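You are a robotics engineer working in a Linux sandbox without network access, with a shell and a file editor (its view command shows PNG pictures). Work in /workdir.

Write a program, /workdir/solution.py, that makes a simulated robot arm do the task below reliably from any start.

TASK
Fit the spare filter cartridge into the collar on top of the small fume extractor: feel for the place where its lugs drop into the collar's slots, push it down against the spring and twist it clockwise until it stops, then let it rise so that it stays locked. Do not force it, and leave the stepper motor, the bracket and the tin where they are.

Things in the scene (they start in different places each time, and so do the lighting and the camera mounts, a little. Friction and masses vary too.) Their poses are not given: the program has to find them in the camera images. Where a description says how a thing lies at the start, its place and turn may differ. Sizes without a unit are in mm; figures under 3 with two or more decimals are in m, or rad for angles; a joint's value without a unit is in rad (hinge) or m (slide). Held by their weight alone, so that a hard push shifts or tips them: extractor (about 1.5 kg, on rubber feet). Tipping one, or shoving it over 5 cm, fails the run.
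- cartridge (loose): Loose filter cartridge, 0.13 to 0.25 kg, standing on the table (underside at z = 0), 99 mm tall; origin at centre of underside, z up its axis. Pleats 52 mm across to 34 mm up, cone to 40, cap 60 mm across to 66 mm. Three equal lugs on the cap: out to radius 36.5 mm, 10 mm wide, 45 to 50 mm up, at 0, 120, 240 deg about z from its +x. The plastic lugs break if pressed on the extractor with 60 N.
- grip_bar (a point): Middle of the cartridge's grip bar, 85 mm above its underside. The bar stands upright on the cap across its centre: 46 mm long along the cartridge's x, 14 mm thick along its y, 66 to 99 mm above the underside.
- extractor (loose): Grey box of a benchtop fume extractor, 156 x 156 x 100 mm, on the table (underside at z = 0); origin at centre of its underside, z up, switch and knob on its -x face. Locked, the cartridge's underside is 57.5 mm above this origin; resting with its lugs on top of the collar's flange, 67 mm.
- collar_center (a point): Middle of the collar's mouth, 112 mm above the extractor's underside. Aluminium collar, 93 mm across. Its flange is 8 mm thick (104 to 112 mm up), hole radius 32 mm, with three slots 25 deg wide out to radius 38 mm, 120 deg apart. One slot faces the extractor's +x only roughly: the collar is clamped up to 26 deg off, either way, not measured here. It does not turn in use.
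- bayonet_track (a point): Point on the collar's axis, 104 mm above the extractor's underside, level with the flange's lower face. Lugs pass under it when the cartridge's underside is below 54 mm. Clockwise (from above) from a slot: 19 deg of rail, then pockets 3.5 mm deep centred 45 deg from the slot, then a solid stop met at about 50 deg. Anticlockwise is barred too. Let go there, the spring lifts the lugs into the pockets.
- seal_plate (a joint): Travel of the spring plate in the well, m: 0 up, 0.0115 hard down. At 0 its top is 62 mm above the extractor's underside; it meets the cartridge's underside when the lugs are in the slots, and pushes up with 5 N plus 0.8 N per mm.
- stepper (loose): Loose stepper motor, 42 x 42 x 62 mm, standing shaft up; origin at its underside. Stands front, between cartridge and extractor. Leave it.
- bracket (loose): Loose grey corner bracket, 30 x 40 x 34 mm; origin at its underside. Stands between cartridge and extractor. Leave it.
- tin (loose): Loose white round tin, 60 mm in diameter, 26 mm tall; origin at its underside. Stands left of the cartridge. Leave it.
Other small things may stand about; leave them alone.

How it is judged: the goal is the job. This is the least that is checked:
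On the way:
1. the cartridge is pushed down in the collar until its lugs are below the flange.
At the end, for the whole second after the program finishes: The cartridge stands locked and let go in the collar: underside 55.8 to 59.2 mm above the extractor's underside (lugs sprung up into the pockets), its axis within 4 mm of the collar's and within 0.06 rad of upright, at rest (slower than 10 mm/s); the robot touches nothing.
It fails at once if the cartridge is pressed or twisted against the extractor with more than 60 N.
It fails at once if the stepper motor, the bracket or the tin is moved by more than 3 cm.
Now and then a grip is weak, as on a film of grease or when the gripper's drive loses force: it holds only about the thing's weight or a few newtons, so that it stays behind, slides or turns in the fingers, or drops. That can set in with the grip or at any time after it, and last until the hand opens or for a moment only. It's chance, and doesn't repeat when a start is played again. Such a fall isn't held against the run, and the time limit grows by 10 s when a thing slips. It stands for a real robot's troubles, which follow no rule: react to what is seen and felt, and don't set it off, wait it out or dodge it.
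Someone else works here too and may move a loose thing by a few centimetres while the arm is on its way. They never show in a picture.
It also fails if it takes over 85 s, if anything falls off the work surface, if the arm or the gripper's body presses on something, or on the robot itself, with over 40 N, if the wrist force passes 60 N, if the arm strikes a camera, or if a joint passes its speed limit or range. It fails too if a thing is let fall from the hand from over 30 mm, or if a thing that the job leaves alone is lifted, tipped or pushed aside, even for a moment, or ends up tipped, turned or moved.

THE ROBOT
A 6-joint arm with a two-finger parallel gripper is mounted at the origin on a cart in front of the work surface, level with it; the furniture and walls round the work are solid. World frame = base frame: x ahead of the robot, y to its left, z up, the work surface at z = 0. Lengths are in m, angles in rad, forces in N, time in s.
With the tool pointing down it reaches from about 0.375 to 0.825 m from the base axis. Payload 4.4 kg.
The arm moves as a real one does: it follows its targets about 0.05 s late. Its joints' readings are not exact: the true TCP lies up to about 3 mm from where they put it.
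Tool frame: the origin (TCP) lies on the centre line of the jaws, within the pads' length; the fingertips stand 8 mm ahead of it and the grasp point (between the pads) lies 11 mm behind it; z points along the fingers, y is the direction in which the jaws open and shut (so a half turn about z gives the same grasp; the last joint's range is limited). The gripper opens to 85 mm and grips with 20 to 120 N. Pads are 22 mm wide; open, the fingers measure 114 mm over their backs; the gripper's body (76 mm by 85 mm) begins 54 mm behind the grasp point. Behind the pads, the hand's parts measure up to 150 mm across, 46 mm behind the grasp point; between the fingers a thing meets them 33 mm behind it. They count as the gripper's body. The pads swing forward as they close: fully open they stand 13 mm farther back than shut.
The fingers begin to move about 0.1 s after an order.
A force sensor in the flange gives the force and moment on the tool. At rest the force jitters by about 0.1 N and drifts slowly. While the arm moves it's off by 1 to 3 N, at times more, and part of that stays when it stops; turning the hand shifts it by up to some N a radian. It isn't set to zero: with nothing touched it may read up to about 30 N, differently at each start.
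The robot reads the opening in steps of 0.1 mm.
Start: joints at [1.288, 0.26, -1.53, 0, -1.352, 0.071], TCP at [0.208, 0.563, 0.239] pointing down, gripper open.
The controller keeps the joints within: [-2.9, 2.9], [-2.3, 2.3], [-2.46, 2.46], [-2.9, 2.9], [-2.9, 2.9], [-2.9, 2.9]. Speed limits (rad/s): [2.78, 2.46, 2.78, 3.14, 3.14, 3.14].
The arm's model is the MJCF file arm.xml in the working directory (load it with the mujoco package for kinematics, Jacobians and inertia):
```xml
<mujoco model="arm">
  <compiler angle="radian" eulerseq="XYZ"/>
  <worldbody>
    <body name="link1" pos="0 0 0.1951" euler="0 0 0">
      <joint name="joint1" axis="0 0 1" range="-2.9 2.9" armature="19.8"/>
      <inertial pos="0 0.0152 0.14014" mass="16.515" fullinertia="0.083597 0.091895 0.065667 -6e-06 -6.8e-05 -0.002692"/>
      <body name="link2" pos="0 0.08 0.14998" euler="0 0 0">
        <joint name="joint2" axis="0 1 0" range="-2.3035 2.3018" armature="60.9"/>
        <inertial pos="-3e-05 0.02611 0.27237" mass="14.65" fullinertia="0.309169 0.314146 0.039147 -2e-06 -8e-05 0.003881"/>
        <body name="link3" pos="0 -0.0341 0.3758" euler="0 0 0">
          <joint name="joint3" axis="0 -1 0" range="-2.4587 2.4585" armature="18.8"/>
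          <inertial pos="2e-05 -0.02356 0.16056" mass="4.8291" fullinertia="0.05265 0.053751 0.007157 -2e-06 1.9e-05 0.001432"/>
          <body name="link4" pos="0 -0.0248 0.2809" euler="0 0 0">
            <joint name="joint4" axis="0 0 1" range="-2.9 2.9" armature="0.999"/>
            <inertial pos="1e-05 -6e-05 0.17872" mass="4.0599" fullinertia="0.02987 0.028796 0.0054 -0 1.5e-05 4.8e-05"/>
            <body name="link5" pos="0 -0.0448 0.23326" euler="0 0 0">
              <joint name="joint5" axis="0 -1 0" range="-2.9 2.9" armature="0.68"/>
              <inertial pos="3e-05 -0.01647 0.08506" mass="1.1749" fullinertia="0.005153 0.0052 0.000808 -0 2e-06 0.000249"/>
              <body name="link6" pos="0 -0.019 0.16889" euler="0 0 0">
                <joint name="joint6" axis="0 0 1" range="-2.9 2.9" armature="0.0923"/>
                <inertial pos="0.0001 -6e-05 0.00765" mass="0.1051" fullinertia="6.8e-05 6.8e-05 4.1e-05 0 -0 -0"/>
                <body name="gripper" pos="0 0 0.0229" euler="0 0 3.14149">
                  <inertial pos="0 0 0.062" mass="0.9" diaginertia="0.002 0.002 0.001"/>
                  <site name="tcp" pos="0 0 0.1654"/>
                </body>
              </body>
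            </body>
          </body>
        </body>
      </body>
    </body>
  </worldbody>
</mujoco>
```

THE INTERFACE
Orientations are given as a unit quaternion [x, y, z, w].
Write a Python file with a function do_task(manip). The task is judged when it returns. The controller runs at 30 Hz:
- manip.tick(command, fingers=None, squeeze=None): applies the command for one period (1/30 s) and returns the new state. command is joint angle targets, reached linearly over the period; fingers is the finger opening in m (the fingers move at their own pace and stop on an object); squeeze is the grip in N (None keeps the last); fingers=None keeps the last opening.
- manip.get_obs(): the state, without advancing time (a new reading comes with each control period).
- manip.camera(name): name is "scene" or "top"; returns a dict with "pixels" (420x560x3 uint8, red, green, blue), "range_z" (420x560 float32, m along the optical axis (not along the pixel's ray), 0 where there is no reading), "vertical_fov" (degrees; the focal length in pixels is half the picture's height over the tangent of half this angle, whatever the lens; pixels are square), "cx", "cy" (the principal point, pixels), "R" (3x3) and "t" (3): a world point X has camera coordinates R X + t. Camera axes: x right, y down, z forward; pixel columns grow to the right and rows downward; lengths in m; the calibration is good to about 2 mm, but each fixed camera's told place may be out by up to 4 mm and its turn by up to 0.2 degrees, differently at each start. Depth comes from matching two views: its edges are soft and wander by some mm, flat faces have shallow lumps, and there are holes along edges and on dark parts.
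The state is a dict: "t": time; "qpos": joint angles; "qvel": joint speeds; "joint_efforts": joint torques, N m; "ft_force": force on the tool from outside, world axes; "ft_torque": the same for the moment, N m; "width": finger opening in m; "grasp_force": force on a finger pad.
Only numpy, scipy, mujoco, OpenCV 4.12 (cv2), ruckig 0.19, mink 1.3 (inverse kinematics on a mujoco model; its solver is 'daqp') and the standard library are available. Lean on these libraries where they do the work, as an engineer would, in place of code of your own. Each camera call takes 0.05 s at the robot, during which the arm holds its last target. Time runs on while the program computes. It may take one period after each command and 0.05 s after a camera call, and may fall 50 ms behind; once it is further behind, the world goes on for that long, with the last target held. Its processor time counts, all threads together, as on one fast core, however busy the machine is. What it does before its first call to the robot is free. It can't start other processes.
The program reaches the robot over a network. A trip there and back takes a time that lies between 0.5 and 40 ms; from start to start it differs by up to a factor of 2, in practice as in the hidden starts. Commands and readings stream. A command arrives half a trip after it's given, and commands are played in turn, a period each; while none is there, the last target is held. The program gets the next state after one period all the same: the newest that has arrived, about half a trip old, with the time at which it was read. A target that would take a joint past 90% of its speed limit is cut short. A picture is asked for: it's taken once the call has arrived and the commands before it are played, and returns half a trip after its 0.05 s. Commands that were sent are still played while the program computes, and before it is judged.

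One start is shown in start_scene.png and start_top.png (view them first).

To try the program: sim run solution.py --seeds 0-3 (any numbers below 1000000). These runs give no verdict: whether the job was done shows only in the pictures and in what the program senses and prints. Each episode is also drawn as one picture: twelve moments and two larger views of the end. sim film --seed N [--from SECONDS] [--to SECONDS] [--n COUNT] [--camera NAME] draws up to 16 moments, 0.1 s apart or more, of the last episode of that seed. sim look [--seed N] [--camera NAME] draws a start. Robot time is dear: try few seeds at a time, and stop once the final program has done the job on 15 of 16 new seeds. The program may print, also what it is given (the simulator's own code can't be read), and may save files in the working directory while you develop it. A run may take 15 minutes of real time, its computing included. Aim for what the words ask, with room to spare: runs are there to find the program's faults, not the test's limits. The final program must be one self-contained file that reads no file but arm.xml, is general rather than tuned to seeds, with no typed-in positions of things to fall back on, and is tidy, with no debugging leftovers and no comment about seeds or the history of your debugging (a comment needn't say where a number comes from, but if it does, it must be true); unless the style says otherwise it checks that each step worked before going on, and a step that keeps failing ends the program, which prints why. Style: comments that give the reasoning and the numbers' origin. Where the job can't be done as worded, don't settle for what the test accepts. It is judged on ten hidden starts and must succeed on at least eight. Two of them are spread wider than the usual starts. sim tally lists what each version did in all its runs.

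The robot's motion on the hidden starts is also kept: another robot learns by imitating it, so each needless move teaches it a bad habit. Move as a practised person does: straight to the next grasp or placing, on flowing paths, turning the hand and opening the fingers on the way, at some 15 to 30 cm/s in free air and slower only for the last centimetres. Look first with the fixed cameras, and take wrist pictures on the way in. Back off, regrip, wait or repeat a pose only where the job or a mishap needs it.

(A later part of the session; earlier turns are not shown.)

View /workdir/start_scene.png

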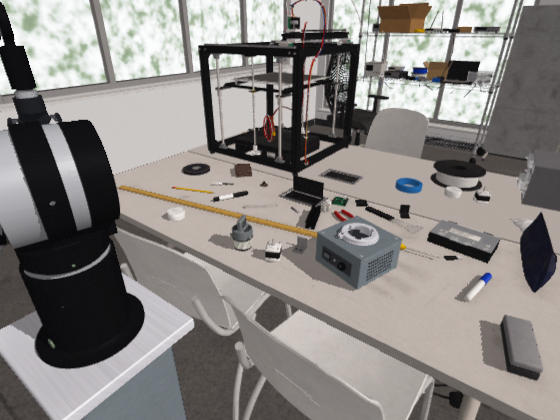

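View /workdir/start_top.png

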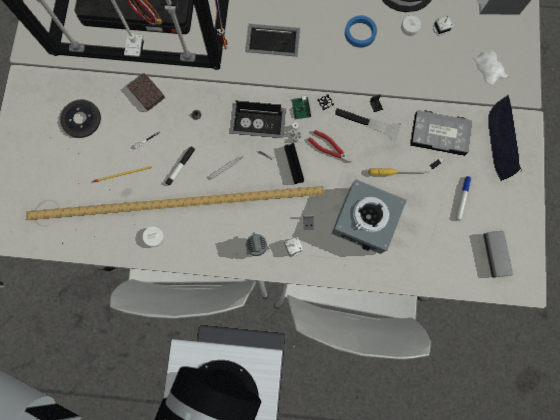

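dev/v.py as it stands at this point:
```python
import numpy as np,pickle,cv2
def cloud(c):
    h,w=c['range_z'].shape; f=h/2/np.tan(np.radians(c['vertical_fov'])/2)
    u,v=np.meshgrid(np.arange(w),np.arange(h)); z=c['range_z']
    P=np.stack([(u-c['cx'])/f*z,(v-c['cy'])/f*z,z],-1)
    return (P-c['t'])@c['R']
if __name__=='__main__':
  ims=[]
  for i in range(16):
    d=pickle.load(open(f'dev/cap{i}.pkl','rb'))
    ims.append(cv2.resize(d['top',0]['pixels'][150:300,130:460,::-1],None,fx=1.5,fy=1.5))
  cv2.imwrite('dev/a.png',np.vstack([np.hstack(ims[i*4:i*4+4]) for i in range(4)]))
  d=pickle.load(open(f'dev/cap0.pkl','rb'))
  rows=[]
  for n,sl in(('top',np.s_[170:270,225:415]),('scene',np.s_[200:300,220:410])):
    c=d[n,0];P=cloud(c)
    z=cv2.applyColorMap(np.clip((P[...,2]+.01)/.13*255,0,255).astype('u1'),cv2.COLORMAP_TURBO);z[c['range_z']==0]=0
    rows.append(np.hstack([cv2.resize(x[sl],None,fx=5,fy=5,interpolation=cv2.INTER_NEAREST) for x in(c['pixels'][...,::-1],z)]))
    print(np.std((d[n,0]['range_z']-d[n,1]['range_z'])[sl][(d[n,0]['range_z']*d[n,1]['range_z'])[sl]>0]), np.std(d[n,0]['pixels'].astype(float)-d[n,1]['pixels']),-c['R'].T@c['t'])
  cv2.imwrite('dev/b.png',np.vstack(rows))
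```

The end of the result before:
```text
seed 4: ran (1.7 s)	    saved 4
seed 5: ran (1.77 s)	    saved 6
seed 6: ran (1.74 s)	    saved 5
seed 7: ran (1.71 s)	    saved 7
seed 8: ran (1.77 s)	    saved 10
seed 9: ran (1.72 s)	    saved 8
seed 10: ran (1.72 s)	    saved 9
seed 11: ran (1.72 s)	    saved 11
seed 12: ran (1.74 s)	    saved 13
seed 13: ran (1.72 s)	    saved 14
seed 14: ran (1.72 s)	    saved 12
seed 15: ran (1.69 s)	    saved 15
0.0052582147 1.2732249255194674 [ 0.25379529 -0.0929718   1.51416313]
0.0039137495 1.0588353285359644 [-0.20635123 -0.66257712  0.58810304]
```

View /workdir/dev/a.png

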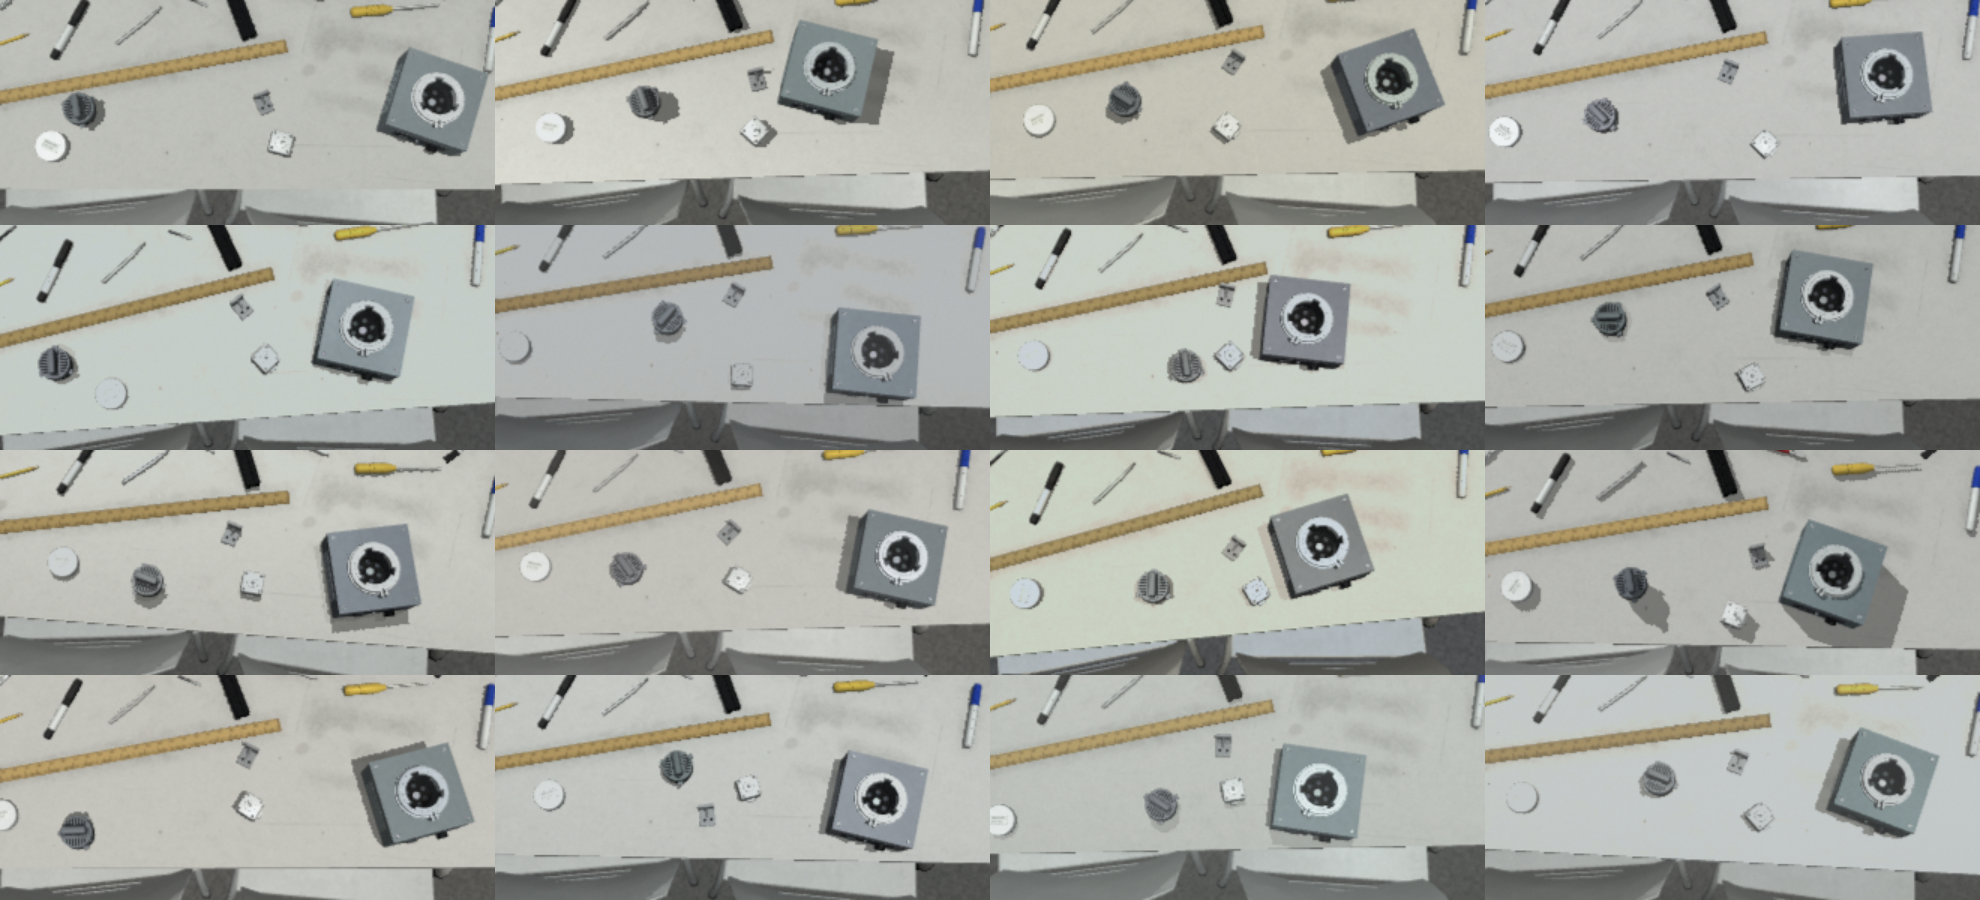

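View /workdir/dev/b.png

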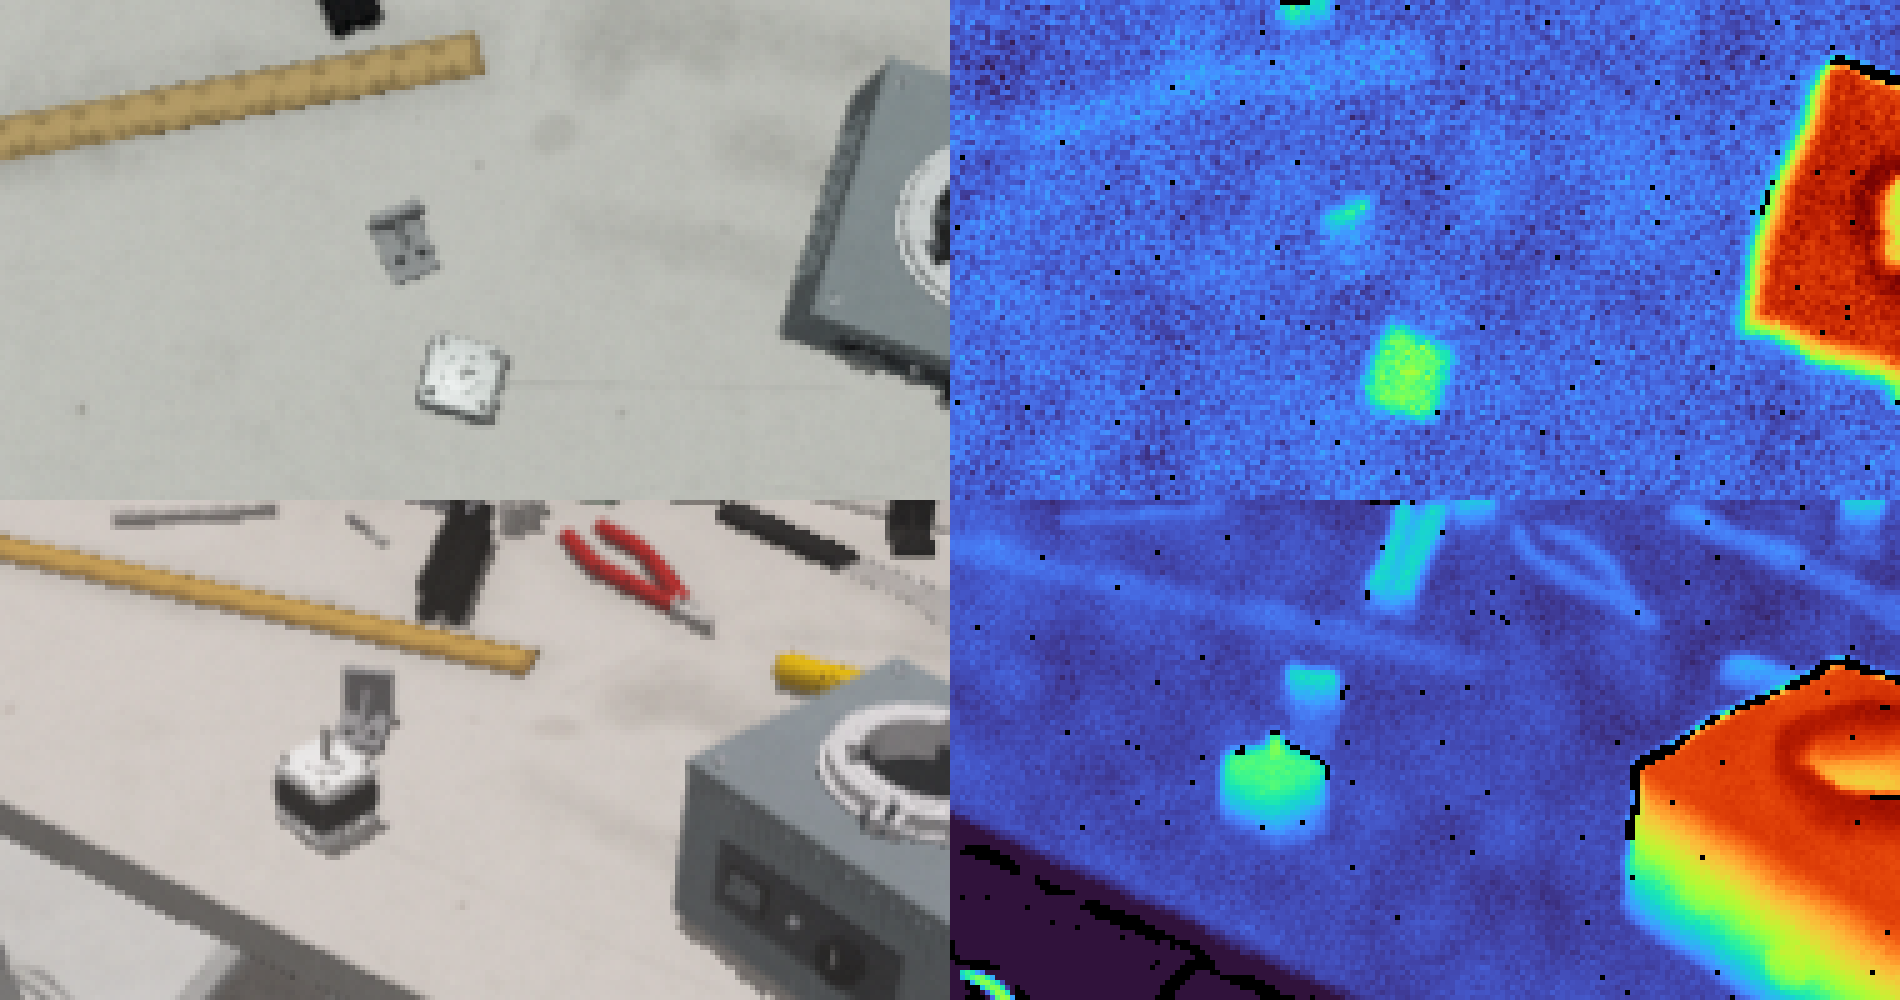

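```bash
cd /workdir; cat > dev/v2.py <<'E'
import numpy as np,pickle,cv2,sys
from scipy import ndimage as ni
sys.path.insert(0,'dev')
from v import cloud
def proj(c,X):
    f=210/np.tan(np.radians(c['vertical_fov'])/2); p=X@c['R'].T+c['t']; return p[...,:2]/p[...,2:]*f+[c['cx'],c['cy']]
A=[];B=[]
for i in range(16):
    d=pickle.load(open(f'dev/cap{i}.pkl','rb'));c=d['top',0];P=cloud(c)
    m=(P[...,2]>.055)&(P[...,2]<.13)&(c['range_z']>0)&(P[...,0]>.35)&(P[...,0]<.8)&(abs(P[...,1])<.55)
    L,n=ni.label(m)
    out=[]
    for k in range(1,n+1):
        p=P[L==k]
        if len(p)>100: out.append((len(p),p.mean(0).round(3),np.percentile(p[:,2],95).round(3)))
    print(i,out)
    ca=[o for o in out if 200<o[0]<700 and o[2]>.08][0][1]; ex=max(out,key=lambda o:o[0])[1]
    def crop(n,X,r,s):
        c=d[n,0];u,v=proj(c,X).round().astype(int);P=cloud(c)
        z=cv2.applyColorMap(np.clip((P[...,2]+.01)/.13*255,0,255).astype('u1'),cv2.COLORMAP_TURBO);z[c['range_z']==0]=0
        return [cv2.resize(x[v-r:v+r,u-r:u+r],(s,s),interpolation=cv2.INTER_NEAREST) for x in (c['pixels'][...,::-1],z)]
    ca[2]=.06;ex[2]=.11
    A.append(np.hstack(crop('top',ca,20,240)+crop('scene',ca,20,240)))
    B.append(np.hstack(crop('top',ex,24,240)[:1]+crop('scene',ex,30,240)[:1]))
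cv2.imwrite('dev/a.png',np.vstack([np.hstack(A[i*2:i*2+2]) for i in range(6)]))
cv2.imwrite('dev/b.png',np.vstack([np.hstack(B[i*4:i*4+4]) for i in range(4)]))
E
python dev/v2.py
```

View /workdir/dev/a.png

View /workdir/dev/b.png

```text
0 [(2628, array([ 0.497, -0.49 ,  0.099]), np.float64(0.118)), (345, array([0.491, 0.163, 0.079]), np.float64(0.105))]
1 [(2973, array([ 0.534, -0.333,  0.099]), np.float64(0.114)), (281, array([0.49 , 0.022, 0.076]), np.float64(0.098))]
2 [(3078, array([ 0.501, -0.458,  0.093]), np.float64(0.109)), (317, array([0.479, 0.039, 0.075]), np.float64(0.098))]
3 [(3148, array([ 0.524, -0.456,  0.099]), np.float64(0.116)), (322, array([0.459, 0.086, 0.078]), np.float64(0.102))]
4 [(2893, array([ 0.481, -0.395,  0.09 ]), np.float64(0.104)), (274, array([0.459, 0.193, 0.069]), np.float64(0.09))]
5 [(300, array([ 0.493, -0.036,  0.08 ]), np.float64(0.106)), (3202, array([ 0.43 , -0.43 ,  0.101]), np.float64(0.117))]
6 [(2772, array([ 0.493, -0.304,  0.092]), np.float64(0.108)), (250, array([ 0.419, -0.069,  0.072]), np.float64(0.094))]
7 [(3090, array([ 0.529, -0.364,  0.097]), np.float64(0.113)), (333, array([0.5  , 0.041, 0.077]), np.float64(0.101))]
8 [(3124, array([ 0.475, -0.396,  0.095]), np.float64(0.112)), (297, array([0.43 , 0.031, 0.075]), np.float64(0.098))]
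9 [(2594, array([ 0.459, -0.479,  0.089]), np.float64(0.106)), (264, array([0.462, 0.035, 0.071]), np.float64(0.094))]
10 [(3097, array([ 0.482, -0.331,  0.098]), np.float64(0.115)), (288, array([ 0.437, -0.008,  0.077]), np.float64(0.1))]
11 [(3112, array([ 0.463, -0.355,  0.094]), np.float64(0.11)), (267, array([0.441, 0.023, 0.073]), np.float64(0.096))]
12 [(2880, array([ 0.468, -0.475,  0.096]), np.float64(0.111)), (302, array([0.397, 0.156, 0.073]), np.float64(0.094))]
13 [(3002, array([ 0.448, -0.438,  0.094]), np.float64(0.109)), (268, array([ 0.513, -0.051,  0.074]), np.float64(0.099))]
14 [(3134, array([ 0.439, -0.312,  0.096]), np.float64(0.112)), (304, array([ 0.423, -0.016,  0.073]), np.float64(0.095))]
15 [(3187, array([ 0.493, -0.448,  0.094]), np.float64(0.11)), (297, array([ 0.483, -0.025,  0.073]), np.float64(0.095))]
```

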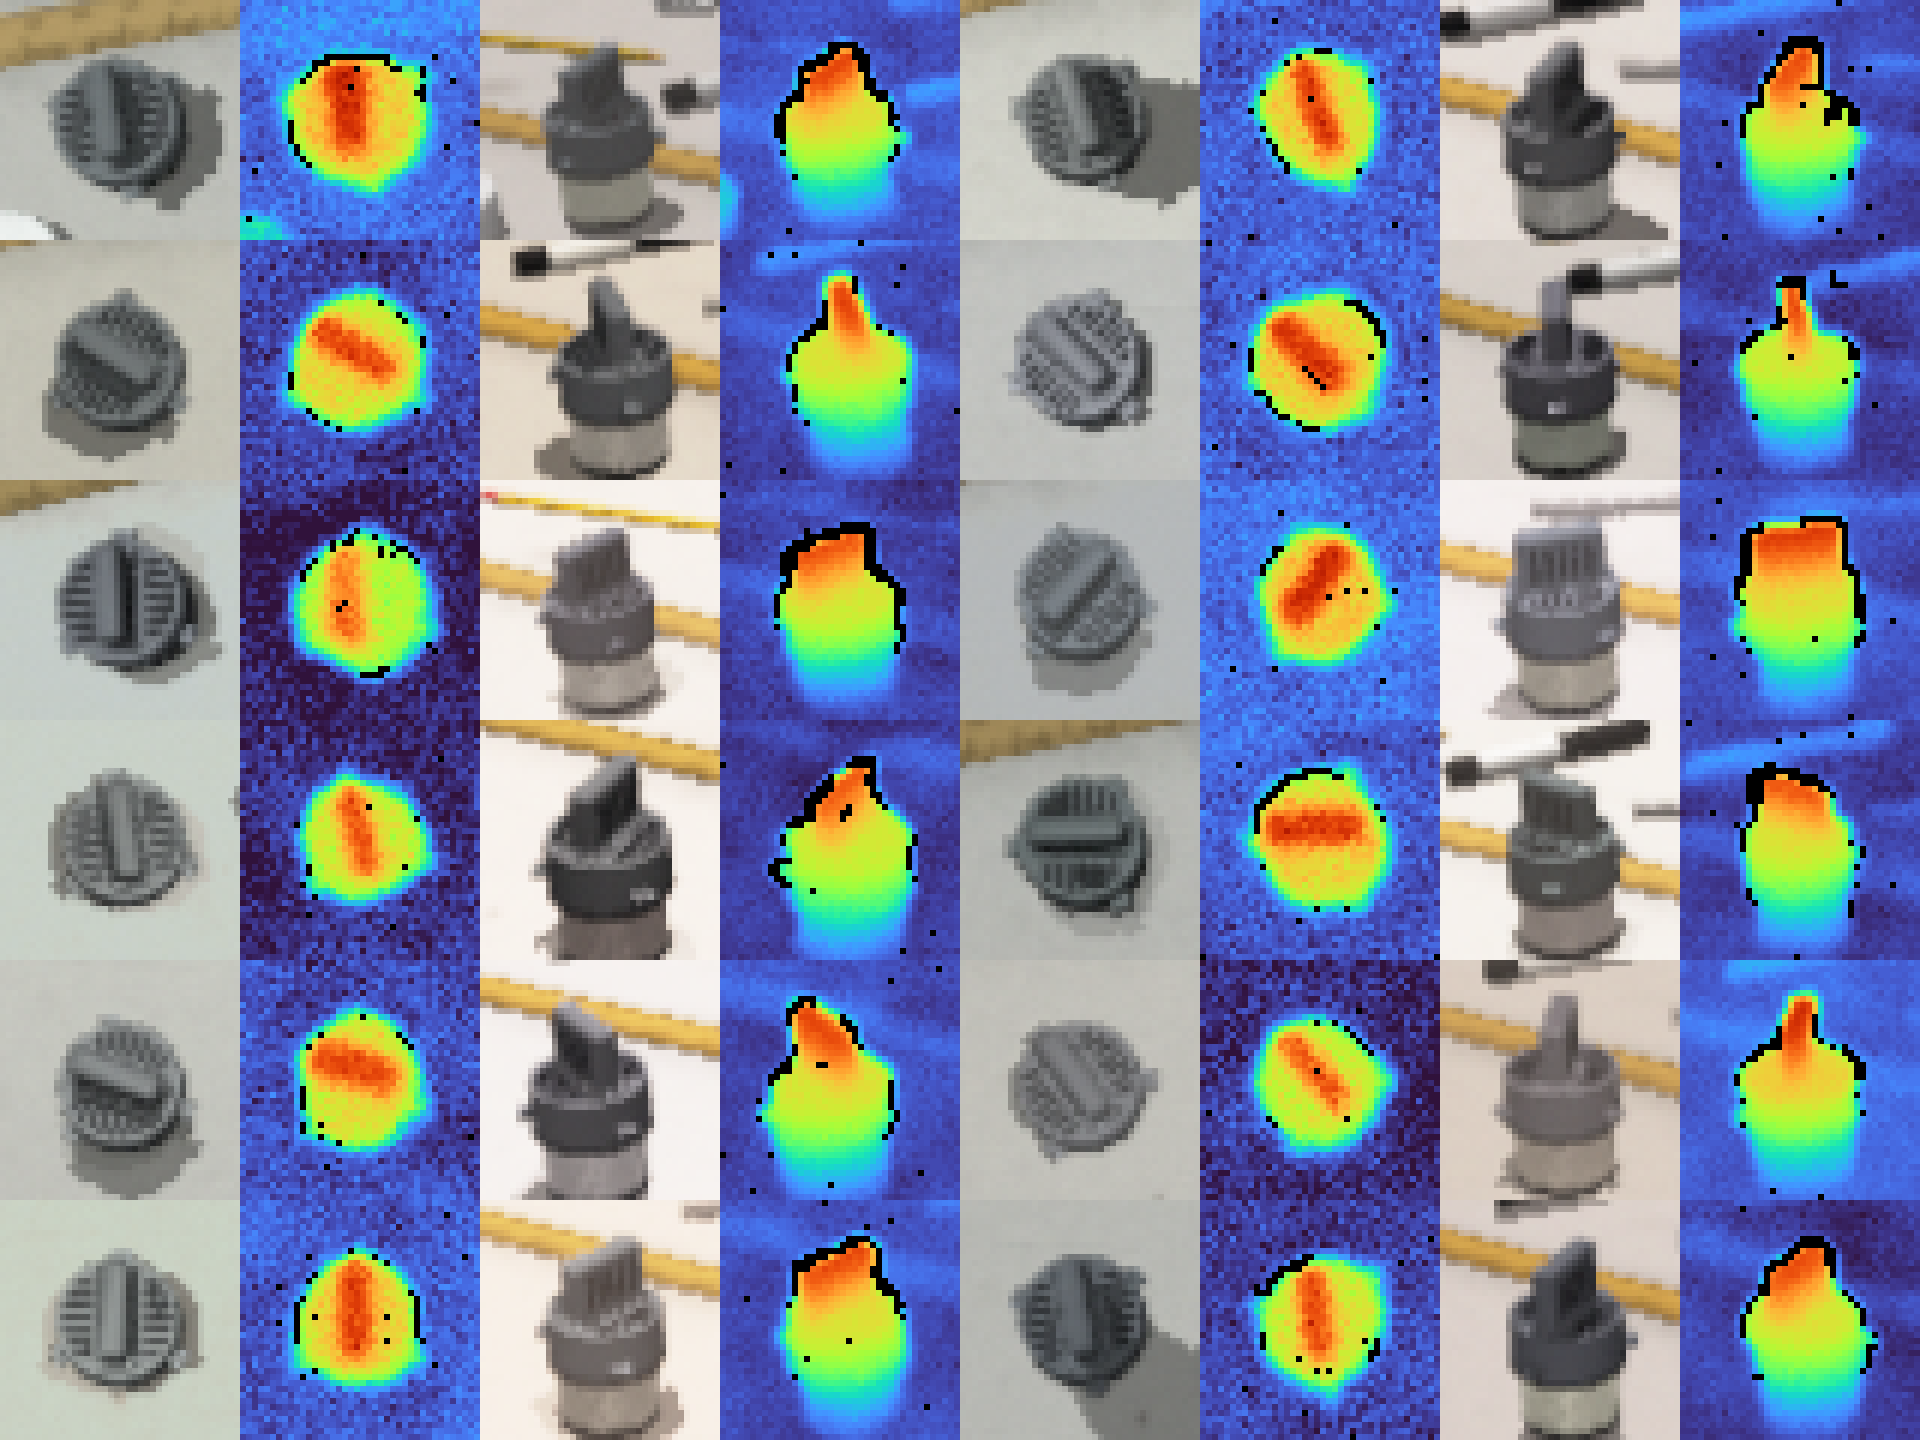

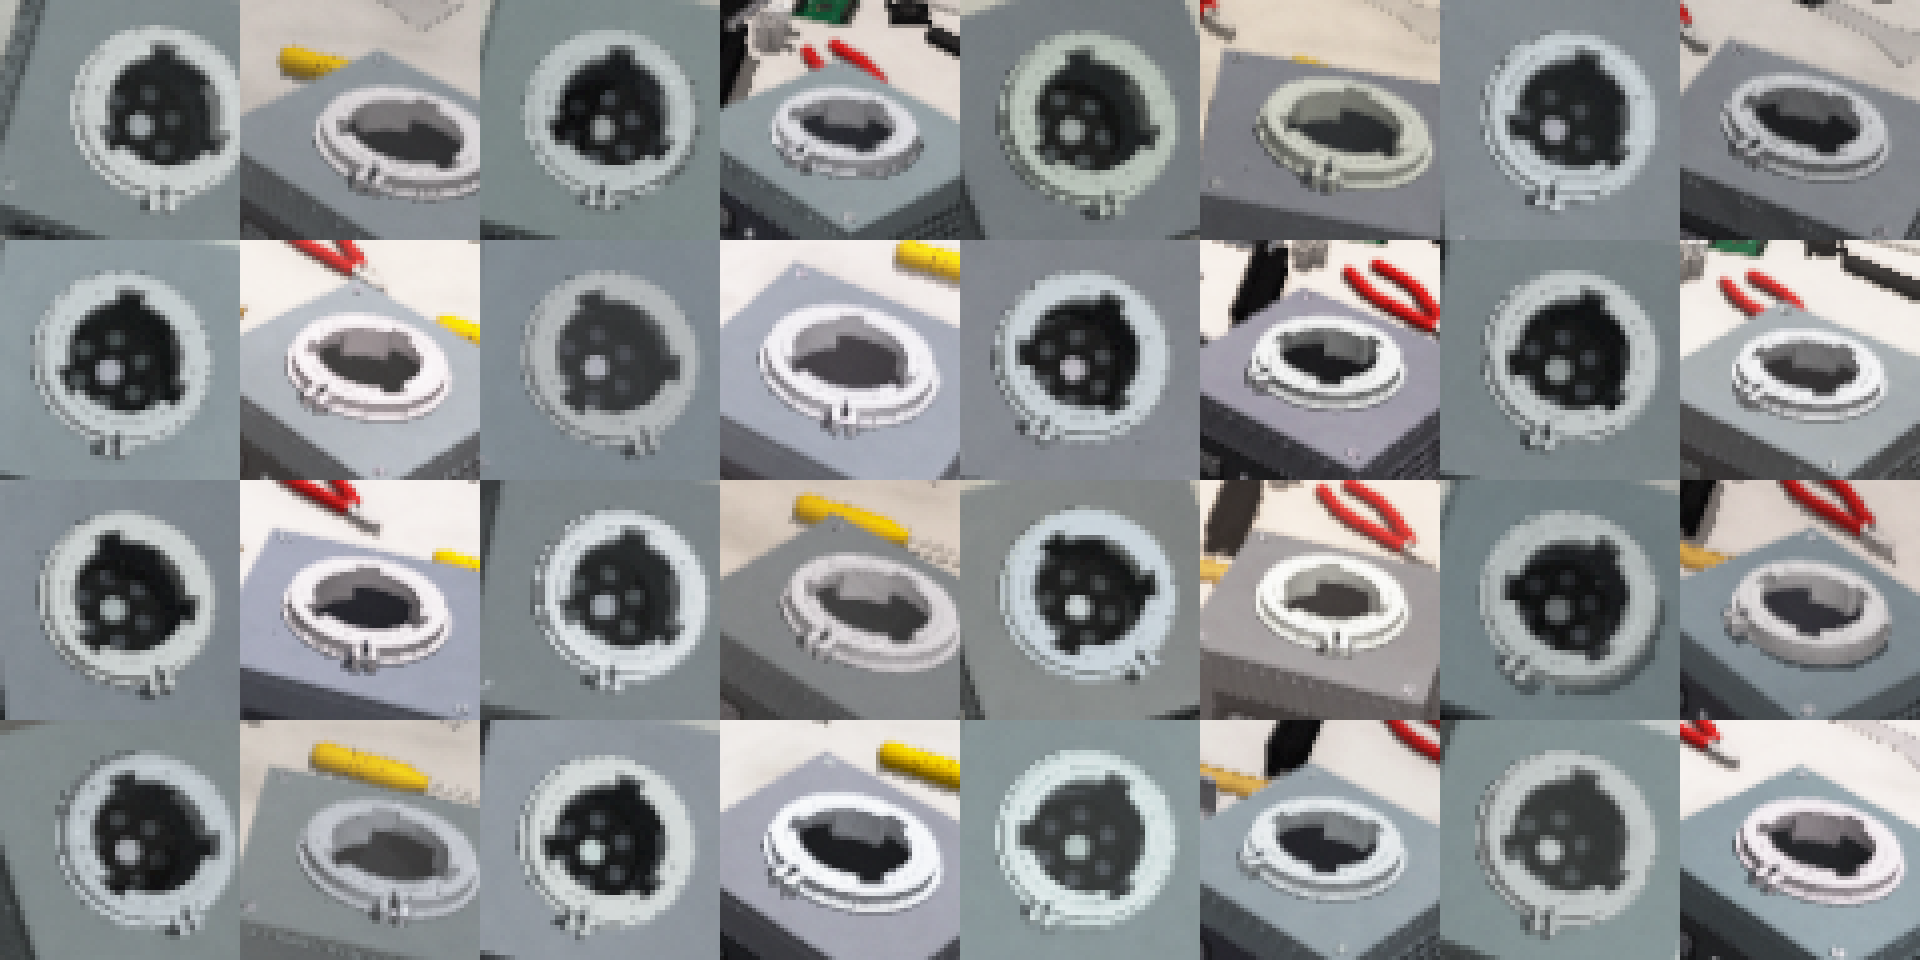

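```bash
cd /workdir; cat > dev/p.py <<'E'
import numpy as np,pickle,cv2,sys,time
sys.path.insert(0,'dev')
from v import cloud
np.set_printoptions(precision=2,suppress=True,linewidth=200)
rows=[]
for i in range(16):
    d=pickle.load(open(f'dev/cap{i}.pkl','rb'))
    s=''; ims=[]
    for n in('top','scene'):
      for k in (0,1):
        c=d[n,k];P=cloud(c)
        m=(abs(P[...,2])<.02)&(c['range_z']>0)&(P[...,0]>.35)&(P[...,0]<.85)&(abs(P[...,1]+.1)<.6)
        p=P[m];A=np.c_[np.ones(len(p)),p[:,0]-.5,p[:,1]+.15];w=np.ones(len(p),bool)
        for t in(.01,.006,.005,.004):
            co=np.linalg.lstsq(A[w],p[w,2],rcond=None)[0];w=abs(A@co-p[:,2])<t
        s+=f' {n} {co*1000}'
        if k==0:
          z=cv2.applyColorMap(np.clip((P[...,2]-co[0]+.01)/.02*255,0,255).astype('u1'),cv2.COLORMAP_TURBO);ims.append(z)
    print(i,s)
    if i<3: rows.append(np.vstack(ims))
cv2.imwrite('dev/a.png',np.hstack(rows))
E
python dev/p.py
```

View /workdir/dev/a.png

```text
0  top [5.83 1.41 0.15] top [5.75 1.86 0.37] scene [ 0.68 -1.09  3.41] scene [ 0.76 -1.01  3.3 ]
1  top [4.45 2.64 1.95] top [4.26 3.89 1.97] scene [-1.45  2.39  3.52] scene [-1.32  2.46  3.76]
2  top [-1.1  -1.42  2.71] top [-1.1  -0.7   2.68] scene [-1.58  3.4   2.41] scene [-1.55  2.25  2.49]
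3  top [ 4.82  0.74 -2.51] top [ 4.85  0.29 -2.17] scene [-2.02  3.68 -2.03] scene [-2.03  3.52 -2.06]
4  top [-7.16 -0.87  0.87] top [-6.85 -1.92  0.57] scene [-1.4  -0.91 -0.25] scene [-1.52 -0.85 -0.4 ]
5  top [ 7.27  1.86 -1.7 ] top [ 7.16  1.17 -1.22] scene [ 2.04  3.17 -0.09] scene [2.17 2.65 0.13]
6  top [-4.33  1.35 -0.11] top [-4.45  0.13  0.3 ] scene [-2.83  0.65 -1.07] scene [-2.75  0.15 -0.84]
7  top [1.89 6.14 0.79] top [1.83 6.06 1.23] scene [-2.02 -0.17  0.77] scene [-1.94  0.32  1.04]
8  top [0.74 1.52 0.16] top [0.63 1.86 0.  ] scene [0.57 2.96 3.05] scene [0.67 2.62 3.5 ]
9  top [-5.49 -0.32  3.78] top [-5.4  -0.37  3.92] scene [4.87 3.23 1.66] scene [5.09 3.21 1.71]
10  top [4.12 0.07 1.24] top [ 4.24 -0.14  1.34] scene [ 1.04  5.62 -0.79] scene [ 1.11  4.6  -1.18]
11  top [-1.41 -1.57 -0.46] top [-1.37 -2.15 -0.26] scene [-1.89 -0.5  -0.34] scene [-1.89  0.07 -0.77]
12  top [ 0.09  0.35 -0.85] top [-0.1   0.51 -0.36] scene [-0.53  3.1   1.81] scene [-0.42  3.22  1.86]
13  top [-0.16  3.96  1.51] top [-0.16  3.34  1.47] scene [-0.38  3.73 -1.86] scene [-0.49  3.37 -2.32]
14  top [ 1.61  4.32 -0.22] top [ 1.63  4.76 -0.4 ] scene [-0.4   3.12 -0.4 ] scene [-0.43  2.89 -0.57]
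15  top [-0.84  0.07  1.89] top [-0.9   0.13  1.9 ] scene [-0.48  3.04  3.14] scene [-0.43  2.38  2.81]
```

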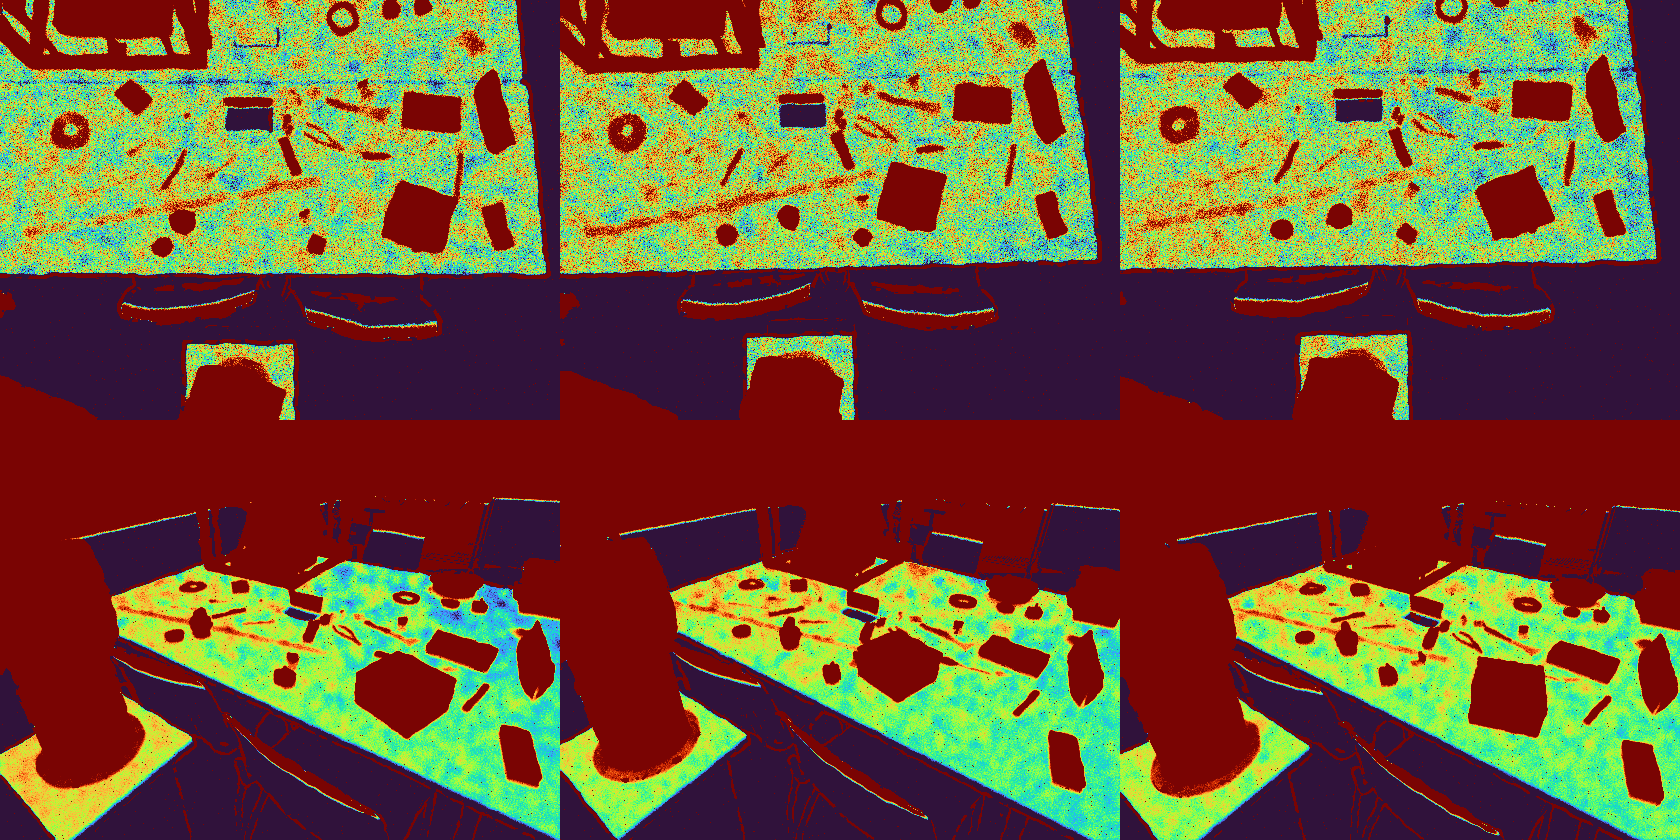

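```bash
cd /workdir; cat > dev/per.py <<'E'
import numpy as np,cv2
from scipy import ndimage
from scipy.optimize import least_squares, minimize
from scipy.spatial.transform import Rotation
MM=1e-3; DEG=np.pi/180
def wrap(a,period=2*np.pi): return (a+period/2)%period-period/2
def ring(r,a,z=0.): 
    r,a,z=np.broadcast_arrays(r,a,z); return np.stack([r*np.cos(a),r*np.sin(a),z],-1)
class Camera:
    def __init__(s,shot):
        h,w=shot['range_z'].shape
        s.f=h/2/np.tan(np.radians(shot['vertical_fov'])/2); s.c=np.array([shot['cx'],shot['cy']])
        u,v=np.meshgrid(np.arange(w),np.arange(h))
        rays=np.stack([(u-s.c[0])/s.f,(v-s.c[1])/s.f,np.ones((h,w))],-1)
        s.R=np.array(shot['R']); s.eye=-s.R.T@shot['t']
        p=(rays[::3,::3]*shot['range_z'][::3,::3,None]).reshape(-1,3)@s.R+s.eye
        p=p[(abs(p[:,2])<.02)&(p[:,0]>.35)&(p[:,0]<1.2)&(abs(p[:,1])<.7)]
        A=np.c_[p[:,:2]-s.eye[:2],np.ones(len(p))];k=np.ones(len(p),bool)
        for tol in(.01,.006,.005,.004,.004):
            co=np.linalg.lstsq(A[k],p[k,2],rcond=None)[0];k=abs(A@co-p[:,2])<tol
        s.R=s.R@Rotation.from_rotvec([-co[1],co[0],0]).as_matrix().T
        s.rays=(rays@s.R*(s.eye[2]/(s.eye[2]-co[2]))).astype('f4')
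        s.load(shot)
    def load(s,shot):
        d=shot['range_z']; s.pts=s.rays*np.where(d>0,d,np.nan)[...,None]+s.eye.astype('f4')
        s.grey=cv2.cvtColor(shot['pixels'],cv2.COLOR_RGB2GRAY).astype('f4')
    def project(s,X):
        p=(X-s.eye)@s.R.T; return p[...,:2]/p[...,2:]*s.f+s.c
    def sample(s,im,X):
        uv=s.project(X); return ndimage.map_coordinates(im,[uv[...,1],uv[...,0]],order=1,mode='nearest')
    def near(s,X,r):
        u,v=s.project(X).astype(int); n=int(r*s.f/((X-s.eye)@s.R[2]))+3
        p=s.pts[max(v-n,0):v+n,max(u-n,0):u+n].reshape(-1,3)
        return p[np.isfinite(p[:,2])].astype(float)
def slab(a,b):
    return np.hypot(np.maximum(a,0),np.maximum(b,0))+np.minimum(np.maximum(a,b),0)
def sdf(p):
    x,y,z=p.T; r=np.hypot(x,y)
    body=slab(r-np.interp(z,[.034,.04],[.026,.03]),abs(z-.033)-.033)
    bar=slab(slab(abs(x)-.023,abs(y)-.007),abs(z-.07)-.029)
    return np.minimum(body,bar)
def rz(a): return np.array([[np.cos(a),-np.sin(a),0],[np.sin(a),np.cos(a),0],[0,0,1]])
def fit_cart(cam,xy,yaw=None):
    p=cam.near(np.r_[xy,.05],.07); p=p[(np.hypot(*(p[:,:2]-xy).T)<.042)&(p[:,2]>.012)&(p[:,2]<.11)]
    if yaw is None:
        b=p[p[:,2]>.082,:2]; e=np.linalg.eigh(np.cov(b.T))[1][:,1]; yaw=np.arctan2(e[1],e[0])
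    f=least_squares(lambda q:sdf((p-[q[0],q[1],0])@rz(q[2])),[*xy,yaw],loss='soft_l1',f_scale=.002,x_scale=[1,1,50],xtol=1e-4,ftol=1e-4)
    return f.x,np.mean(abs(f.fun)),yaw,len(p)
def lugs(cam,q):
    z=np.nan_to_num(cam.pts[...,2],nan=.03)
    a=q[2]+np.arange(6)[:,None,None]*60*DEG+np.array([-6,0,6])[:,None]*DEG
    X=ring(np.array([.033,.035,.037]),a,.05)+[q[0],q[1],0]
    h=np.clip(cam.sample(z,X),0,.05).mean((1,2)); g=cam.sample(cam.grey,X).mean((1,2))
    return (h[::2].mean()-h[1::2].mean())*1000,-(g[::2].mean()-g[1::2].mean())
def blobs(cam,lo):
    P=cam.pts; r=np.hypot(P[...,0],P[...,1])
    m=(P[...,2]>lo)&(P[...,2]<.13)&(P[...,0]>.25)&(r<.87)
    L,n=ndimage.label(m); out=[]
    for k,sl in enumerate(ndimage.find_objects(L),1):
        p=P[sl][L[sl]==k].astype(float)
        if len(p)>80: out.append(p)
    return out
def mouth():
    a=np.arange(0,360,4.)*DEG; off=abs(wrap(a,120*DEG))
    a1=a[off>17*DEG];a2=a[off<9*DEG]; d=.0018
    ins=[ring(.032-d,a1),ring(.038-d,a2)];out=[ring(.032+d,a1),ring(.038+d,a2)]
    for k in range(3):
        for sg in(-1,1):
            r=np.array([.034,.035,.036]);e=k*120*DEG+sg*12.5*DEG
            ins.append(ring(r,e-sg*d/r));out.append(ring(r,e+sg*d/r))
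    return np.vstack(ins),np.vstack(out)
INS,OUT=mouth()
def fit_collar(cam,xy,span=.009):
    def score(q):
        q=np.atleast_2d(q);c,s=np.cos(q[:,2:]),np.sin(q[:,2:])
        def g(T): return cam.sample(cam.grey,np.stack([q[:,:1]+c*T[:,0]-s*T[:,1],q[:,1:2]+s*T[:,0]+c*T[:,1],np.full((len(q),len(T)),.112)],-1))
        o,i=g(OUT),g(INS); d=(o-i)/np.median(o,axis=1,keepdims=True)
        return np.tanh(d/.3).mean(1)
    best=np.r_[xy,0]
    for st,n,sa,na in((.003,3,10,6),(.001,2,3,2),(.0004,2,1,2)):
        g=np.arange(-n,n+1)*st
        G=np.stack(np.meshgrid(g,g,np.arange(-na,na+1)*sa*DEG),-1).reshape(-1,3)+best
        sc=score(G);best=G[sc.argmax()]
    return best,sc.max()
if __name__=='__main__':
  import pickle,time
  np.set_printoptions(precision=1,suppress=True,linewidth=200)
  U=np.array([1000,1000,1/DEG])
  for i in range(16):
    d=pickle.load(open(f'dev/cap{i}.pkl','rb'))
    for k in (0,1):
      t0=time.time();T=Camera(d['top',k]);S=Camera(d['scene',k]);t1=time.time()
      B=blobs(T,.05)
      ca=[p for p in B if 200<len(p)<700 and np.percentile(p[:,2],95)>.085][0]; ex=max(B,key=len)
      qt,rt,y0,_=fit_cart(T,ca[:,:2].mean(0)); qs,rs,_,n=fit_cart(S,qt[:2],qt[2]);t2=time.time()
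      ex=ex[ex[:,2]>.088]; rect=cv2.minAreaRect(ex[:,:2].astype('f4'))
      ct,st=fit_collar(T,np.array(rect[0]));cs,ss=fit_collar(S,ct[:2]);t3=time.time()
      dd=cs-ct;dd[2]=wrap(dd[2],120*DEG)
      print(i,qt*U,'pca %.1f'%((y0-qt[2])/DEG),(qs-qt)*U,np.array([rt,rs])*1000,'lug',np.array(lugs(T,qt)),'|',ct*U,(ct[:2]-rect[0])*1000,dd*U,'%.2f %.2f'%(st,ss),np.array([t1-t0,t2-t1,t3-t2])*1000)
E
OMP_NUM_THREADS=1 python dev/per.py
```

```text
0 [ 495.6  166.4 -178.6] pca 3.8 [-5.7 -2.2 12.8] [2.8 1.9] lug [ 12.4 -13.4] | [ 503.2 -513.1   -3. ] [-0.6  0. ] [-0.4 -3.4  0. ] 0.91 0.80 [42.4 16.9 39.6]
0 [ 494.2  167.3 -173.1] pca 2.7 [-3.1 -1.9  8.9] [2.9 2.1] lug [15.1 -7.4] | [ 502.5 -513.6   -3. ] [-0.4 -0.4] [ 1.6 -2.6  0. ] 0.91 0.81 [30.9 16.4 38.7]
1 [ 490.9   22.  -160.9] pca 1.1 [-9.2 -3.   3.9] [3.1 2. ] lug [11.7 16.1] | [ 537.6 -340.4  -11. ] [-0.6 -2.6] [-8.   1.4  0. ] 0.92 0.72 [27.6 12.6 38.3]
1 [ 490.5   20.8 -161. ] pca -0.9 [-8.7 -2.1 -4.9] [3.1 2. ] lug [13.1 18.6] | [ 537.7 -340.4  -11. ] [-1.4 -3. ] [-7.6  1.4  0. ] 0.92 0.72 [28.1 13.3 36.8]
2 [482.2  36.9  58.3] pca -0.5 [-3.2 -6.4  0.6] [3.3 1.9] lug [-16.2 -24.1] | [ 504.  -467.9    8. ] [-0.6 -1.4] [ 0.4 -3.6  1. ] 0.93 0.78 [25.7 14.4 37.4]
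2 [481.9  36.   55. ] pca 1.9 [-3.8 -5.5  5.5] [3.2 1.6] lug [-20.7 -27.6] | [ 504.3 -468.4    8. ] [-1.4 -1. ] [ 0. -3.  1.] 0.93 0.78 [26.2 17.5 37.5]
3 [463.6  93.   43. ] pca 2.7 [-4.7 -2.2  3.5] [2.8 2. ] lug [ -7.2 -13.4] | [ 529.6 -459.1  -18. ] [-1.  -1.4] [-4.4  2.4 -1. ] 0.93 0.83 [24.2 15.3 29.1]
3 [ 464.8   93.3 -137.7] pca 0.0 [-7. -1. 14.] [3. 2.] lug [ 8.7 10. ] | [ 529.6 -459.5  -18. ] [ 0.  -2.4] [-4.4  2.6 -1. ] 0.93 0.84 [26.4 15.4 44. ]
4 [ 461.2  195.1 -178. ] pca -1.0 [ 0.7  2.4 -2.4] [2.7 2.1] lug [-10.4 -27.5] | [ 484.4 -398.   -11. ] [-2.  -0.4] [6. 2. 0.] 0.94 0.78 [30.3 12.6 32.1]
4 [ 462.7  195.4 -176.6] pca 0.1 [ 0.2  2.  -7.3] [2.8 2.1] lug [-18.6 -25.7] | [ 485.5 -397.6  -12. ] [-0.6 -1.4] [5.  1.6 1. ] 0.94 0.78 [18.6 10.9 24.8]
5 [497.2 -31.6 148.6] pca -2.7 [ -0.3   2.5 -10.9] [2.9 2. ] lug [12.6  8.9] | [ 432.7 -432.8   20. ] [ 0.6 -0.6] [2.4 1.4 0. ] 0.91 0.77 [18.3 10.1 25.2]
5 [498.1 -31.  140.9] pca 3.8 [-0.6  0.4  5. ] [3.2 1.9] lug [10.1  6.8] | [ 433.1 -433.8   20. ] [ 0.4 -3.4] [2.4 2.4 0. ] 0.91 0.77 [18.3  9.8 24.8]
6 [ 424.7  -68.9 -165.8] pca -1.8 [-2.5 -0.2 -3.8] [3.2 1.7] lug [-18.3 -11.6] | [ 499.8 -304.9  -32. ] [-0.6  0.4] [2.4 2.  1. ] 0.94 0.83 [21.8  9.3 24.9]
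6 [ 422.   -68.8 -176.1] pca -0.7 [-1.2 -0.8  8.5] [3.3 1.8] lug [-20.  -34.9] | [ 499.9 -304.9  -32. ] [ 1.4 -0.4] [2. 2. 0.] 0.94 0.82 [19.6  9.3 24.8]
7 [497.7  40.5  92.1] pca -1.9 [-1.4 -0.6 -0.1] [2.9 1.8] lug [11.4 33.4] | [ 526.7 -370.5  -21. ] [-1.6 -3. ] [ 1.  0. -1.] 0.95 0.78 [19.8  9.2 24.9]
7 [496.4  40.7  92.5] pca 3.0 [-0.3 -0.4 -1.7] [2.9 1.9] lug [14.3 35.4] | [ 525.9 -371.2  -21. ] [-2.  -4.4] [ 1.4  0.4 -2. ] 0.95 0.78 [17.9  8.1 27.2]
8 [432.9  33.3  76.4] pca -1.0 [-12.4  -3.6  -5.7] [3.1 2. ] lug [-12.7   7.9] | [ 477.9 -399.3   22. ] [ 0.  -0.6] [-7.  -1.6  0. ] 0.95 0.82 [21.6 14.6 27.9]
8 [430.8  31.1  75.5] pca 0.2 [-10.2  -1.1  -1.7] [3.  1.5] lug [-13.3   3.5] | [ 477.5 -399.9   22. ] [ 0.4 -1. ] [-6.4 -1.   1. ] 0.95 0.82 [25.9 12.1 30. ]
9 [ 464.1   30.3 -143.8] pca 3.5 [-3.3  4.9  5. ] [3.1 1.6] lug [-16.2  -9.9] | [ 463.6 -498.2  -13. ] [ 1.  -1.6] [1.4 4.4 0. ] 0.92 0.72 [22.5 12.9 32.1]
9 [ 464.8   30.9 -141. ] pca 2.4 [-2.7  3.6 -6.9] [3.3 1.7] lug [-10.4  -5.6] | [ 463.9 -498.1  -13. ] [ 0.4 -2. ] [1.4 4.  0. ] 0.92 0.72 [19.8 11.7 27.1]
10 [442.1  -8.3 174.2] pca 1.9 [-3.5  1.8  0.3] [3.1 1.8] lug [-19.3  -9. ] | [ 488.4 -337.6   31. ] [ 0.6 -3. ] [-0.6  3.   0. ] 0.94 0.65 [23.9 11.7 33.5]
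10 [441.9  -8.5 170.6] pca 2.2 [-2.7  2.7  6.4] [3.2 1.8] lug [-13.3  -9.1] | [ 488.4 -338.2   31. ] [ 0.4 -1.8] [0.4 4.  0. ] 0.94 0.65 [19.3  9.8 28.2]
11 [ 446.5   26.3 -171.9] pca 0.7 [-0.6 -0.3  0.2] [3.  1.6] lug [15.2 31.1] | [ 469.1 -358.4  -37. ] [ 0.4 -3. ] [ 0.4 -0.4  0. ] 0.93 0.73 [23.7 11.1 32. ]
11 [ 448.5   26.  -168.2] pca -1.2 [-1.5  0.7  0.2] [3.1 1.5] lug [15.9 33.9] | [ 470.2 -359.1  -37. ] [-1.4 -2.4] [0.  0.6 0. ] 0.93 0.74 [20.1 10.1 28.8]
12 [402.4 160.4  92.6] pca 2.5 [-2.9 -4.8 -3. ] [2.8 1.8] lug [15.  24.9] | [ 472.6 -487.8   22. ] [-0.6 -2.4] [-3.4 -3.6  0. ] 0.94 0.67 [21.9 10.2 26.9]
12 [401.3 158.   93.5] pca 0.6 [-2.2 -1.6 -7.2] [2.8 1.9] lug [19.2 33.8] | [ 471.7 -488.7   22. ] [-1.6 -1. ] [-2.6 -2.6  0. ] 0.94 0.67 [24.5 10.2 29.3]
13 [ 514.1  -53.1 -171.9] pca 1.3 [-2.6 -3.  -1.9] [3.1 2. ] lug [12.3 16.6] | [ 447.3 -443.4  -21. ] [0.4 0.4] [ 0.6 -1.   0. ] 0.94 0.86 [24.  11.9 36.6]
13 [ 513.5  -54.3 -169.4] pca 2.1 [-2.3 -0.4 -1. ] [3.1 1.7] lug [16.1 13.7] | [ 446.4 -443.3  -21. ] [ 0.4 -1.6] [ 1.6 -1.   0. ] 0.94 0.86 [22.8 12.  36.7]
14 [421.6 -13.6  48.4] pca 4.0 [-0.6 -2.1 10.3] [3.7 1.6] lug [14.1 16. ] | [ 438.4 -315.   -32. ] [-1. -3.] [0.4 0.6 1. ] 0.92 0.80 [18.9 10.7 24.1]
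14 [420.5 -13.7  52.3] pca -2.1 [-0.4 -1.5  2.6] [3.5 1.7] lug [26.7 21.3] | [ 438.3 -315.   -32. ] [-1.  -2.4] [0.  0.6 1. ] 0.92 0.79 [18.3  8.4 24.3]
15 [490.7 -26.4  74.3] pca -2.8 [-7.7 -9.  -4.5] [3.  2.3] lug [-23.5  -4.3] | [ 500.8 -454.1  -14. ] [ 1.  -0.6] [-6.6 -6.4  0. ] 0.92 0.82 [18.1  9.2 24.1]
15 [488.6 -26.8  72.1] pca -0.1 [-5.6 -9.4 -3.8] [2.9 2.1] lug [-21.8  -8.9] | [ 499.7 -454.4  -15. ] [ 0.4 -2. ] [-5.6 -6.   1. ] 0.92 0.82 [20.8  9.7 25.9]
```

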